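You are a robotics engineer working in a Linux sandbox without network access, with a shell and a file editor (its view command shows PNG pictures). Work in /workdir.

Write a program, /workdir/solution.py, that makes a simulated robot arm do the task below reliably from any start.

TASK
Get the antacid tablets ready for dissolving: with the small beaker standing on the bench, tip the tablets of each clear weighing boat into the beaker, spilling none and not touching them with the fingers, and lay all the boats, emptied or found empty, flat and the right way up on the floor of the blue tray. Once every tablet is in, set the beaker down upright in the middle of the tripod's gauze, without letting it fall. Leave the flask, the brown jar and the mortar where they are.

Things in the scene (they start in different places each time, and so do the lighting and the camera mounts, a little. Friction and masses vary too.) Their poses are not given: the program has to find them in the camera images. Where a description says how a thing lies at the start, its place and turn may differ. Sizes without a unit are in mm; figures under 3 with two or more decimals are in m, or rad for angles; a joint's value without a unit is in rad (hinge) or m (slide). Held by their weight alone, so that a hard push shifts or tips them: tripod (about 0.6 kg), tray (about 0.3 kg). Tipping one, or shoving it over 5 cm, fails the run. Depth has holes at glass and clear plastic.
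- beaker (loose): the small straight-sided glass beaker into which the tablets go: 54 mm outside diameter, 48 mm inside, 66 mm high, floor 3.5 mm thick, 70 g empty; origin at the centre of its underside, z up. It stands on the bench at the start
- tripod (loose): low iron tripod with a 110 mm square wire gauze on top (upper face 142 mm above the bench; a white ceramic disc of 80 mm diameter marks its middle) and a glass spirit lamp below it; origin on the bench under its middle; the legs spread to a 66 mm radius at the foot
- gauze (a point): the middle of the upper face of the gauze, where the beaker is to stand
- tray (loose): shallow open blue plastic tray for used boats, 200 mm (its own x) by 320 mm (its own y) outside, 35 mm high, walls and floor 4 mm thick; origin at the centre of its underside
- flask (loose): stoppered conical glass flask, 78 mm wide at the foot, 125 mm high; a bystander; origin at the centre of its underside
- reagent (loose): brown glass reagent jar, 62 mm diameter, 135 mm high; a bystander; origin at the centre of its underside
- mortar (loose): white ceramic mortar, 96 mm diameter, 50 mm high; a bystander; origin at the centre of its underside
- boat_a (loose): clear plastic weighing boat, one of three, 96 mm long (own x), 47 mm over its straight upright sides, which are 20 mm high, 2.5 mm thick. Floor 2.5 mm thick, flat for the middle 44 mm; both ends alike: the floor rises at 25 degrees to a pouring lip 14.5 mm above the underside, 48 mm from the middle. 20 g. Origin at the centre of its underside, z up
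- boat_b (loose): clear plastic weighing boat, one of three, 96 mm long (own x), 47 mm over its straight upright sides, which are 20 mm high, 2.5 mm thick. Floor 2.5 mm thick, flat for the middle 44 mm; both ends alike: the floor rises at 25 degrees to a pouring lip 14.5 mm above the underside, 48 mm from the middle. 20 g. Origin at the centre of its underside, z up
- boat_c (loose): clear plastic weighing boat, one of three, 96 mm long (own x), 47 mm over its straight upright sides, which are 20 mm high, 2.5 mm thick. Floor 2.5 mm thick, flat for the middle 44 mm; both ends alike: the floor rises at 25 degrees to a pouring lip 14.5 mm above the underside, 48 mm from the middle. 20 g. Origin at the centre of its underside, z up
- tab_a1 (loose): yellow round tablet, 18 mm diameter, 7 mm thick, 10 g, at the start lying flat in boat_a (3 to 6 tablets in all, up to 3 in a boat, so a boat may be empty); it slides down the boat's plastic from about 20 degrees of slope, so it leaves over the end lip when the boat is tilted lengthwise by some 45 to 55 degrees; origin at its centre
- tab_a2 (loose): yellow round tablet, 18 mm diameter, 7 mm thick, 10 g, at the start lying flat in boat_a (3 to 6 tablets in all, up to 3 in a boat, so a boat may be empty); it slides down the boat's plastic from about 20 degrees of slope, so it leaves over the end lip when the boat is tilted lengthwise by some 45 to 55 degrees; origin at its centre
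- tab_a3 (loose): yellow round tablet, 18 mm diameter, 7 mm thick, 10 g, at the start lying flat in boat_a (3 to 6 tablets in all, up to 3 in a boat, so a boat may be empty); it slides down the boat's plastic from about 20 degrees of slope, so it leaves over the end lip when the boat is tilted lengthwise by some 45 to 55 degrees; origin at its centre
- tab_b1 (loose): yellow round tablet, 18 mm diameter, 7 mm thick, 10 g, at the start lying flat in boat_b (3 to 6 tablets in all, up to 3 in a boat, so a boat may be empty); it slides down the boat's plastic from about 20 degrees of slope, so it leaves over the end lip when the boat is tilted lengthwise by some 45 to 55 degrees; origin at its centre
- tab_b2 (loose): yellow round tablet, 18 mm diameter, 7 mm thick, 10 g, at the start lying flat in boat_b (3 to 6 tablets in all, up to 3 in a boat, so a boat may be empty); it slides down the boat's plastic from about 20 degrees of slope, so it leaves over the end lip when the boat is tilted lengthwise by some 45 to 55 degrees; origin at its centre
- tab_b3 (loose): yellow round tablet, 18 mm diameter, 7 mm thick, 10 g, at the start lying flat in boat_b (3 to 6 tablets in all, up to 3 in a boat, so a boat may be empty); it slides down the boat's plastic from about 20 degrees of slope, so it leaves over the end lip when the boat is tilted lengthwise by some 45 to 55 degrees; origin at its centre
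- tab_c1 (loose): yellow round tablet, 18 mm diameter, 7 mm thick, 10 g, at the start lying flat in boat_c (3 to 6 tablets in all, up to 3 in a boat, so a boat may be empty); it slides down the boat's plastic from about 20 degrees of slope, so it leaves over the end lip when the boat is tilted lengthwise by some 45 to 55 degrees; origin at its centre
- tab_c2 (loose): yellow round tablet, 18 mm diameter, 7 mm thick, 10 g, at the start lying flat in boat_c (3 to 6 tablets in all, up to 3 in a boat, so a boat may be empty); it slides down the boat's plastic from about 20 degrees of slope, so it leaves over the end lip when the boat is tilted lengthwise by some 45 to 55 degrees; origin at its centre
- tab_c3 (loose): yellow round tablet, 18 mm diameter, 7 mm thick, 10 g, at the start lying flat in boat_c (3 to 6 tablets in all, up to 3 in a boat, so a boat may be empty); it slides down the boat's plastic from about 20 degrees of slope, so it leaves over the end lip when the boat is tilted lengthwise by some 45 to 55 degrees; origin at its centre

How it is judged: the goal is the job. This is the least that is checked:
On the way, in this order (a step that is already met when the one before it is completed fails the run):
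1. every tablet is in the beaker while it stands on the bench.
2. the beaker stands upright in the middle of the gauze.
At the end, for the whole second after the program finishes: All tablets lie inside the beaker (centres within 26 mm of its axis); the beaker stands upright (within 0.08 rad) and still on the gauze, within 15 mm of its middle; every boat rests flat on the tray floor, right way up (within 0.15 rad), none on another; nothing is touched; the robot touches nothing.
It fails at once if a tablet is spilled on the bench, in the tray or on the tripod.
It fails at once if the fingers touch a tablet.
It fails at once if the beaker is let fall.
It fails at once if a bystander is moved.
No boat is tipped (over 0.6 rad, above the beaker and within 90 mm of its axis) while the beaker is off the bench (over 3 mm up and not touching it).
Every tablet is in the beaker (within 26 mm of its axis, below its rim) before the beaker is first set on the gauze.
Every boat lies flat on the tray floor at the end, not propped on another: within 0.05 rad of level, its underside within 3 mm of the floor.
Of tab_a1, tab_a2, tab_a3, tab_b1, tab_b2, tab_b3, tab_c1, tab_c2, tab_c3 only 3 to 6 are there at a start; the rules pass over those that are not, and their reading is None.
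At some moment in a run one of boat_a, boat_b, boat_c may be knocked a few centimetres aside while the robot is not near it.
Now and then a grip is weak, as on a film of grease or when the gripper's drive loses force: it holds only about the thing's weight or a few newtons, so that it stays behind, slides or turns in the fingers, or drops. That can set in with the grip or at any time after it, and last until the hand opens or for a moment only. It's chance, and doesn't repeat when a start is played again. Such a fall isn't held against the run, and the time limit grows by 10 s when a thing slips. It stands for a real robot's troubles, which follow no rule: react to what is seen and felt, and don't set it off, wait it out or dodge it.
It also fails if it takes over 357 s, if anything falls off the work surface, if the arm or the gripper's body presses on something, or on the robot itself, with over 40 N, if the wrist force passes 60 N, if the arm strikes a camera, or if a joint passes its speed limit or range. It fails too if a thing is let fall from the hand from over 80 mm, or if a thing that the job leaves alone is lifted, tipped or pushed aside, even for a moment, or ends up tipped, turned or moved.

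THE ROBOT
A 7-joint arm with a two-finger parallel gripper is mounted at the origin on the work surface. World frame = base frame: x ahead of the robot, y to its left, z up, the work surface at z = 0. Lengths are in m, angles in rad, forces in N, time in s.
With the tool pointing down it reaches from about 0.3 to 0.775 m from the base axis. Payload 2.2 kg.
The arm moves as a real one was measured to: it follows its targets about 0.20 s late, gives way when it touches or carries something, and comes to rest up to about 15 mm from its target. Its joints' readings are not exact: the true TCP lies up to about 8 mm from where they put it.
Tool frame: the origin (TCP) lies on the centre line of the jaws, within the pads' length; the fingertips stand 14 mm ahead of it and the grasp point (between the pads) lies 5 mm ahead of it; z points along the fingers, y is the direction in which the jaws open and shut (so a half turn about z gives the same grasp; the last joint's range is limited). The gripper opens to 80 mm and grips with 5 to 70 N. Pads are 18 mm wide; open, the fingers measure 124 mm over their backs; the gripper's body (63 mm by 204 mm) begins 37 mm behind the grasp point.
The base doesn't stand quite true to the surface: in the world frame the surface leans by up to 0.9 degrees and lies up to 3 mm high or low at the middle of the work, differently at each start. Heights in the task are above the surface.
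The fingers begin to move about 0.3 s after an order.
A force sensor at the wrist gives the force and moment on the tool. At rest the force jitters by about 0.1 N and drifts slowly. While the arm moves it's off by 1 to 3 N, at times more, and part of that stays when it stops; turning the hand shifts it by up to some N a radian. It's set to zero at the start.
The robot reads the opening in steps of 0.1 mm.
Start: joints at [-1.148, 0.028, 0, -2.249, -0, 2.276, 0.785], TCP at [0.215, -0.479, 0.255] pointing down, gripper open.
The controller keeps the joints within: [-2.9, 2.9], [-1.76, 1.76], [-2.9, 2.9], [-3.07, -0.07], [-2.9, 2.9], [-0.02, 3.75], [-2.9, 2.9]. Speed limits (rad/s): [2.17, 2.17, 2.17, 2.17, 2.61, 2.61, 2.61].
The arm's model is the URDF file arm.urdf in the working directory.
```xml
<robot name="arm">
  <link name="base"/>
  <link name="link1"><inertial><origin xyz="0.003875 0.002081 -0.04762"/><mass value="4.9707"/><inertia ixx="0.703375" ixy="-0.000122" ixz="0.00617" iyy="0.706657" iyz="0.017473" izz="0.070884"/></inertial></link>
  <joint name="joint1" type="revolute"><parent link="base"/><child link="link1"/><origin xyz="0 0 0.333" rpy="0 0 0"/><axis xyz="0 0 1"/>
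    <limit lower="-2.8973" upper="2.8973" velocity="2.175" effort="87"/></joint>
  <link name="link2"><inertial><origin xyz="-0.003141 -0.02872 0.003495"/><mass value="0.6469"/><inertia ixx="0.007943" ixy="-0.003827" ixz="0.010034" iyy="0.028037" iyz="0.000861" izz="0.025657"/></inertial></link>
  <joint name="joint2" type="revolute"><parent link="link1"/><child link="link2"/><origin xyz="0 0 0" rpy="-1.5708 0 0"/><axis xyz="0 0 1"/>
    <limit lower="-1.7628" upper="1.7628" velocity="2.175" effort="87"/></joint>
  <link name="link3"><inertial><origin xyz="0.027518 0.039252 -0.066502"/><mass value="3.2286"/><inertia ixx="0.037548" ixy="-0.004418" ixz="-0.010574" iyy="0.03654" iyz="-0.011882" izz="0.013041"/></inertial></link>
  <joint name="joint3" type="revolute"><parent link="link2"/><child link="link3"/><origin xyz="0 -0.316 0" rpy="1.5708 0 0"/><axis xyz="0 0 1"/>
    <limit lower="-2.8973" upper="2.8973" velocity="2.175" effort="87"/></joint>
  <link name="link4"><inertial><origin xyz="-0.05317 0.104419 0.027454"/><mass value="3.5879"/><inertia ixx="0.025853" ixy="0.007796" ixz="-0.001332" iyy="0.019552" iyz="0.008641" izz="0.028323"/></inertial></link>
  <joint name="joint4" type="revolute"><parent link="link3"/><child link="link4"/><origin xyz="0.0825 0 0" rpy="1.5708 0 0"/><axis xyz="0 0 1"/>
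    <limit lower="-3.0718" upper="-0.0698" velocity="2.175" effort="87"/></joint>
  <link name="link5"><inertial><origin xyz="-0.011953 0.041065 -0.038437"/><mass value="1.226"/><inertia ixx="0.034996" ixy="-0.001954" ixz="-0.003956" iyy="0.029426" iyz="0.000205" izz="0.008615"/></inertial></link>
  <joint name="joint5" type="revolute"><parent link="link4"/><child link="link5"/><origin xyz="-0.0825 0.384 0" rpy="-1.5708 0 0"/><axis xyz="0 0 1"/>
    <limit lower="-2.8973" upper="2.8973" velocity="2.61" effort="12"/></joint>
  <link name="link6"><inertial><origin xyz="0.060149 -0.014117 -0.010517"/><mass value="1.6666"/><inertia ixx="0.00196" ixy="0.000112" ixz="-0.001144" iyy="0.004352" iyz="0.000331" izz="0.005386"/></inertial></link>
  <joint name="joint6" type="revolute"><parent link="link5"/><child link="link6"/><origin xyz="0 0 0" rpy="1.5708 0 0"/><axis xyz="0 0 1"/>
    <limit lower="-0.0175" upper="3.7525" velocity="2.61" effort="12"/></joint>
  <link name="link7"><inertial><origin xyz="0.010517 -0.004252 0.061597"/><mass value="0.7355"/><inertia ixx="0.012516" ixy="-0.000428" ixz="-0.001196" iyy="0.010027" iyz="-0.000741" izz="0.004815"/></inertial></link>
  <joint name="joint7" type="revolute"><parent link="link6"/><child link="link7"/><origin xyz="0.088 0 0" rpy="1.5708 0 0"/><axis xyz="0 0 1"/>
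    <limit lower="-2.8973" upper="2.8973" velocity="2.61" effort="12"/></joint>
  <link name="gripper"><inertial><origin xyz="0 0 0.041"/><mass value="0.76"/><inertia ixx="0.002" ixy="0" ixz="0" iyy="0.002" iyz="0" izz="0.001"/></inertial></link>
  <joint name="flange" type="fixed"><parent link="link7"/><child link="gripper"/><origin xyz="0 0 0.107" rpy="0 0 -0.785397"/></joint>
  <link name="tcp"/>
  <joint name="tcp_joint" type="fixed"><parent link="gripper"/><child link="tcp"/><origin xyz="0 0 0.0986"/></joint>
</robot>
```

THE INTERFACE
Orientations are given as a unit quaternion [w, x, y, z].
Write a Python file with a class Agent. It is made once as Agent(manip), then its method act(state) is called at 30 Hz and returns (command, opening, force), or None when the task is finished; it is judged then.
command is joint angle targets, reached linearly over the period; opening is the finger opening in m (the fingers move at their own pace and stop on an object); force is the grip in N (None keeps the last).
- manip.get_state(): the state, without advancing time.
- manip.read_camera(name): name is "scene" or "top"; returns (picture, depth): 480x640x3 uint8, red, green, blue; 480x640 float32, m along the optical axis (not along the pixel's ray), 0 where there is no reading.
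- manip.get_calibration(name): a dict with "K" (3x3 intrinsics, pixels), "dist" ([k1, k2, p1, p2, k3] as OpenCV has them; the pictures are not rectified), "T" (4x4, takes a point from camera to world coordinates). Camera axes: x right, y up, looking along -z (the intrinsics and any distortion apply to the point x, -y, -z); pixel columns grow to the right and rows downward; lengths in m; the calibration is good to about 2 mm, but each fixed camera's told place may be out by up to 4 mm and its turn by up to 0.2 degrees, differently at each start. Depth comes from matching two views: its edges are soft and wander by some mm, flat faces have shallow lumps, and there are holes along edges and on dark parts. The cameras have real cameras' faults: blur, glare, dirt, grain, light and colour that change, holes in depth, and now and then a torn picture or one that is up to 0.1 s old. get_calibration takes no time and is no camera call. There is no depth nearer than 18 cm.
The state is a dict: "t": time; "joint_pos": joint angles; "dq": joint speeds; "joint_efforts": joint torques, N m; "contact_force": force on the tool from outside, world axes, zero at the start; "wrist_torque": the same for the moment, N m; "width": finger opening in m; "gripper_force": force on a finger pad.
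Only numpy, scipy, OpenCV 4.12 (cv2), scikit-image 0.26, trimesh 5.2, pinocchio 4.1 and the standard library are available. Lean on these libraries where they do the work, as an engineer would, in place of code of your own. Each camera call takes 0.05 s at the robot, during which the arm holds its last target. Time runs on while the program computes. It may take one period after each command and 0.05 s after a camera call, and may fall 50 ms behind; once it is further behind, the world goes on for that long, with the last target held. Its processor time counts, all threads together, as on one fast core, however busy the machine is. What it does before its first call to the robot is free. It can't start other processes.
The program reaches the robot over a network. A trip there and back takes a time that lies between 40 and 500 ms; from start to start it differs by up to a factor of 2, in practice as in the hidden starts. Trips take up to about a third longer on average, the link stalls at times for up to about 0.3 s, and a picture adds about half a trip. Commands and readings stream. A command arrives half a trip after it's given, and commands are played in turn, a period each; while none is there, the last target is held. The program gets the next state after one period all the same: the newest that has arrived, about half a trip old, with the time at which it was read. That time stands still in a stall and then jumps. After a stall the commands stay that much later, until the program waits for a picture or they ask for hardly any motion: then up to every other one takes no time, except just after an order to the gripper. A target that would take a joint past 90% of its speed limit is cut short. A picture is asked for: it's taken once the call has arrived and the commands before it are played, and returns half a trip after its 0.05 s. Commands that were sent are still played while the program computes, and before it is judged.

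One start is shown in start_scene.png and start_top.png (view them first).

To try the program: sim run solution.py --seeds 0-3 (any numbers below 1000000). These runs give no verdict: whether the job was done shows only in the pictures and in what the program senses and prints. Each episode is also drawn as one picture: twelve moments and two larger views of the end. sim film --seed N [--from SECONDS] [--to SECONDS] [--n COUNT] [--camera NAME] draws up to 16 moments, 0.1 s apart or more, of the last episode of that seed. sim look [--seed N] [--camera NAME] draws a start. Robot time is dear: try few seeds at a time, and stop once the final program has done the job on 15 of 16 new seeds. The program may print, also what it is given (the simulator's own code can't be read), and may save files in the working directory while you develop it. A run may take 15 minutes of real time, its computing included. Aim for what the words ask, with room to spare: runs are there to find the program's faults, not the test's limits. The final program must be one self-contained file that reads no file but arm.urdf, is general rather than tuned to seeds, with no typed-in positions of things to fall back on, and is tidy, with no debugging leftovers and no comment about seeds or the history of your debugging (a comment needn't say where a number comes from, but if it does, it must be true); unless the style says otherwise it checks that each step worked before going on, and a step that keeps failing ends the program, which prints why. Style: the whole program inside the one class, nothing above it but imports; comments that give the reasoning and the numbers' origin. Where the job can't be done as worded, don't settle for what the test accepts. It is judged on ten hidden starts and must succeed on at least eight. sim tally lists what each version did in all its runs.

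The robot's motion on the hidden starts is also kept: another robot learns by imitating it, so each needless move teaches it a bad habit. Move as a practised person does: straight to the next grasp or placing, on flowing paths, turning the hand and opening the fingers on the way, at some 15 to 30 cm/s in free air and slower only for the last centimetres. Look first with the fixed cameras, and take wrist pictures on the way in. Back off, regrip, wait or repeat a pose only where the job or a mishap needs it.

```bash
cd /workdir; ls -la; sim --help; nproc; python3 --version
```

View /workdir/start_scene.png

View /workdir/start_top.png

```text
total 820
drwxr-xr-x  3 agent agent   4096 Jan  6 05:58 .
drwxr-xr-x 23 root  root    4096 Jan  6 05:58 ..
-rw-r--r--  1 agent agent   3571 Jan  1  1970 arm.urdf
drwxr-xr-x  2 agent agent   4096 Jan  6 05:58 pics
-rw-r--r--  1 agent agent 358916 Jan  1  1970 start_scene.png
-rw-r--r--  1 agent agent 462433 Jan  1  1970 start_top.png
usage: sim [-h] {run,look,film,tally} ...

positional arguments:
  {run,look,film,tally}

options:
  -h, --help            show this help message and exit
4
Python 3.13.15
```

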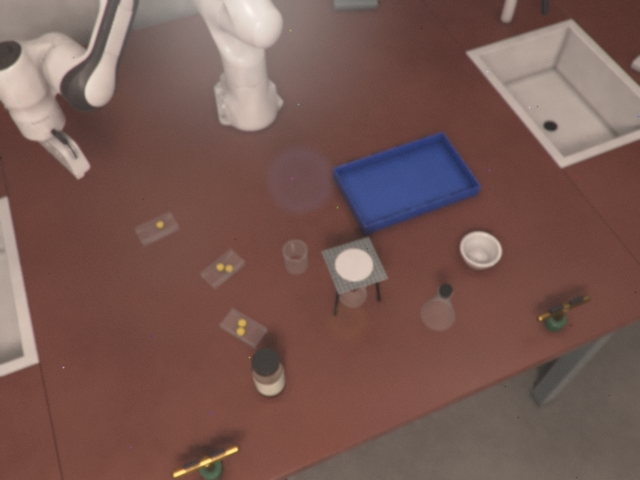

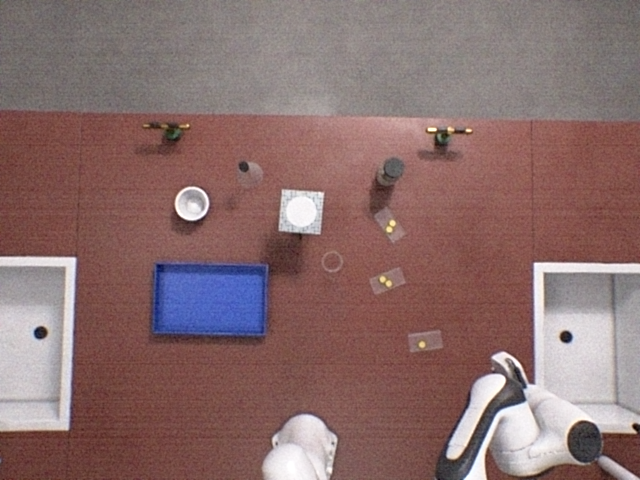

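```bash
cd /workdir; for c in run look film tally; do sim $c --help; done; ls pics; cat arm.urdf | tail -5; sim tally
```

```text
usage: sim run [-h] [--seeds SEEDS] [--film] program

positional arguments:
  program

options:
  -h, --help     show this help message and exit
  --seeds SEEDS
  --film
usage: sim look [-h] [--seed SEED] [--camera CAMERA]

options:
  -h, --help       show this help message and exit
  --seed SEED
  --camera CAMERA
usage: sim film [-h] [--seed SEED] [--from START] [--to STOP] [--n N]
                [--camera CAMERA]

options:
  -h, --help       show this help message and exit
  --seed SEED
  --from START
  --to STOP
  --n N
  --camera CAMERA
usage: sim tally [-h] [program]

positional arguments:
  program

options:
  -h, --help  show this help message and exit
  <link name="gripper"><inertial><origin xyz="0 0 0.041"/><mass value="0.76"/><inertia ixx="0.002" ixy="0" ixz="0" iyy="0.002" iyz="0" izz="0.001"/></inertial></link>
  <joint name="flange" type="fixed"><parent link="link7"/><child link="gripper"/><origin xyz="0 0 0.107" rpy="0 0 -0.785397"/></joint>
  <link name="tcp"/>
  <joint name="tcp_joint" type="fixed"><parent link="gripper"/><child link="tcp"/><origin xyz="0 0 0.0986"/></joint>
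</robot>no runs yet
```

```bash
cd /workdir; mkdir -p data dev; cat > dev/cap.py <<'E'
import numpy as np, pickle, time, os
class Agent:
    def __init__(s, manip):
        s.m=manip
    def act(s, st):
        d={'cal':{n:s.m.get_calibration(n) for n in('scene','top')},'st':st,'scene':[],'top':[],'t':[]}
        for i in range(6):
            for n in('scene','top'):
                d[n].append(s.m.read_camera(n)); d['t'].append(s.m.get_state()['t'])
        print(d['t']); print(d['cal']); print(st); print(os.getcwd())
        pickle.dump(d,open('data/cap_%d.pkl'%(time.time()*1000),'wb'))
        return None
E
time sim run dev/cap.py --seeds 0-1; ls data pics
```

```text
seed 0: ran (5.09 s, 0.05 s of it while the program computed)
  peaks (forces smoothed over 0.04 s; joint_speed as a share of its limit): {'wrist_N': 0.05, 'joint_speed': 0.0}
  printed:
    [0.2167, 0.5333, 0.8583, 1.1833, 1.475, 1.7667, 2.0917, 2.4333, 2.7333, 3.0417, 3.325, 3.6333]
    {'scene': {'K': array([[608.8       ,   0.        , 326.96666667],
           [  0.        , 608.8       , 256.03333333],
           [  0.        ,   0.        ,   1.        ]]), 'dist': array([-0.0193,  0.    ,  0.    ,  0.    ,  0.    ]), 'T': array([[ 0.41008129, -0.78172756,  0.46982481,  1.21037384],
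           [ 0.91199445,  0.34583152, -0.22060527, -0.30972619],
           [ 0.00997299,  0.51894371,  0.85475024,  1.25852716],
           [ 0.        ,  0.        ,  0.        ,  1.        ]])}, 'top': {'K': array([[422.92,   0.  , 319.5 ],
           [  0.  , 422.92, 239.5 ],
           [  0.  ,   0.  ,   1.  ]]), 'dist': array([-0.05,  0.06,  0.  ,  0.  ,  0.  ]), 'T': array([[-0.00593151,  0.99698059, -0.0774243 ,  0.49964725],
           [-0.99996416, -0.00638139, -0.0055644 , -0.03366159],
           [-0.00604167,  0.07738852,  0.99698271,  1.24583937],
           [ 0.        ,  0.        ,  0.        ,  1.        ]])}}
    {'t': 0.0, 'joint_pos': array([-1.14810192e+00,  2.84451889e-02,  1.03775950e-04, -2.24980131e+00,
           -7.79267761e-08,  2.27628673e+00,  7.85403646e-01]), 'dq': array([-1.28584491e-03, -8.21617650e-04, -9.12765381e-04,  6.43635777e-04,
            1.10905222e-03,  2.05689483e-03, -1.03431612e-05]), 'joint_efforts': array([-1.25839741e-01, -2.91982745e+01, -4.77980900e-02,  2.12124521e+01,
            4.78592284e-01,  2.34806486e+00,  1.04525308e-02]), 'contact_force': array([0., 0., 0.]), 'wrist_torque': array([-0.00390947, -0.00252879, -0.00588047]), 'gripper_force': 0.0, 'width': 0.080484}
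    /workdir
seed 1: ran (6.36 s)
  peaks (forces smoothed over 0.04 s; joint_speed as a share of its limit): {'wrist_N': 0.05, 'joint_speed': 0.0}
  printed:
    [0.2917, 0.725, 1.1917, 1.6083, 2.0583, 2.4583, 2.85, 3.2583, 3.6667, 4.1083, 4.5083, 4.9417]
    {'scene': {'K': array([[608.8       ,   0.        , 326.96666667],
           [  0.        , 608.8       , 256.03333333],
           [  0.        ,   0.        ,   1.        ]]), 'dist': array([-0.0193,  0.    ,  0.    ,  0.    ,  0.    ]), 'T': array([[ 4.41744479e-01, -7.52881720e-01,  4.87884137e-01,
             1.22709352e+00],
           [ 8.97140678e-01,  3.71104781e-01, -2.39624384e-01,
            -3.20206027e-01],
           [-6.47317100e-04,  5.43553454e-01,  8.39374305e-01,
             1.21416091e+00],
           [ 0.00000000e+00,  0.00000000e+00,  0.00000000e+00,
             1.00000000e+00]])}, 'top': {'K': array([[422.92,   0.  , 319.5 ],
           [  0.  , 422.92, 239.5 ],
           [  0.  ,   0.  ,   1.  ]]), 'dist': array([-0.05,  0.06,  0.  ,  0.  ,  0.  ]), 'T': array([[-2.02059118e-02,  9.96986873e-01, -7.48925639e-02,
             5.00028219e-01],
           [-9.99795838e-01, -2.01533969e-02,  1.45694476e-03,
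            -1.24005802e-02],
           [-5.67847640e-05,  7.49067126e-02,  9.97190544e-01,
             1.26687717e+00],
           [ 0.00000000e+00,  0.00000000e+00,  0.00000000e+00,
             1.00000000e+00]])}}
    {'t': 0.0, 'joint_pos': array([-1.14809961e+00,  2.84413385e-02,  1.00464343e-04, -2.24980775e+00,
            6.99242904e-07,  2.27629138e+00,  7.85399062e-01]), 'dq': array([-1.09894306e-03,  5.20595496e-05,  1.45429689e-03,  1.03367732e-03,
            6.07746300e-04,  1.17321547e-03,  7.11981330e-04]), 'joint_efforts': array([ 3.18455877e-01, -2.92382931e+01,  3.95284732e-01,  2.12167303e+01,
            5.02425215e-01,  2.35426968e+00,  9.85139254e-03]), 'contact_force': array([0., 0., 0.]), 'wrist_torque': array([ 0.00580291, -0.01327678,  0.00392807]), 'gripper_force': 0.0, 'width': 0.080484}
    /workdir
2 run
data:
cap_1799215138697.pkl
cap_1799215139472.pkl

pics:

real	0m12.221s
user	0m0.022s
sys	0m0.011s
```

```bash
cd /workdir; sed -i 's/^        print.*$/        pass/' dev/cap.py; sed -i "s/d={'cal'/d={'t0':time.time(),'cal'/" dev/cap.py; i=0; for f in data/cap_*; do mv $f data/s$i.pkl; i=$((i+1)); done; for s in 2 3 4 5 6 7 8 9 10 11; do sim run dev/cap.py --seeds $s | head -1; mv data/cap_* data/s$s.pkl; done; ls data pics
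cat > dev/m.py <<'E'
import pickle,numpy as np,cv2
for cam in('top','scene'):
    ims=[pickle.load(open(f'data/s{i}.pkl','rb'))[cam][0][0][:,:,::-1] for i in range(12)]
    cv2.imwrite(f'pics/m_{cam}.png',np.vstack([np.hstack(ims[i*3:i*3+3]) for i in range(4)]))
E
python3 dev/m.py
```

View /workdir/pics/m_top.png

View /workdir/pics/m_scene.png

```text
seed 2: ran (4.84 s)
seed 3: ran (6.4 s, 0.05 s of it while the program computed)
seed 4: ran (5.83 s)
seed 5: ran (5.03 s)
seed 6: ran (6.37 s)
seed 7: ran (6.93 s)
seed 8: ran (6.04 s)
seed 9: ran (7.47 s)
seed 10: ran (5.25 s)
seed 11: ran (5.47 s, 0.06 s of it while the program computed)
data:
s0.pkl
s1.pkl
s10.pkl
s11.pkl
s2.pkl
s3.pkl
s4.pkl
s5.pkl
s6.pkl
s7.pkl
s8.pkl
s9.pkl

pics:
```

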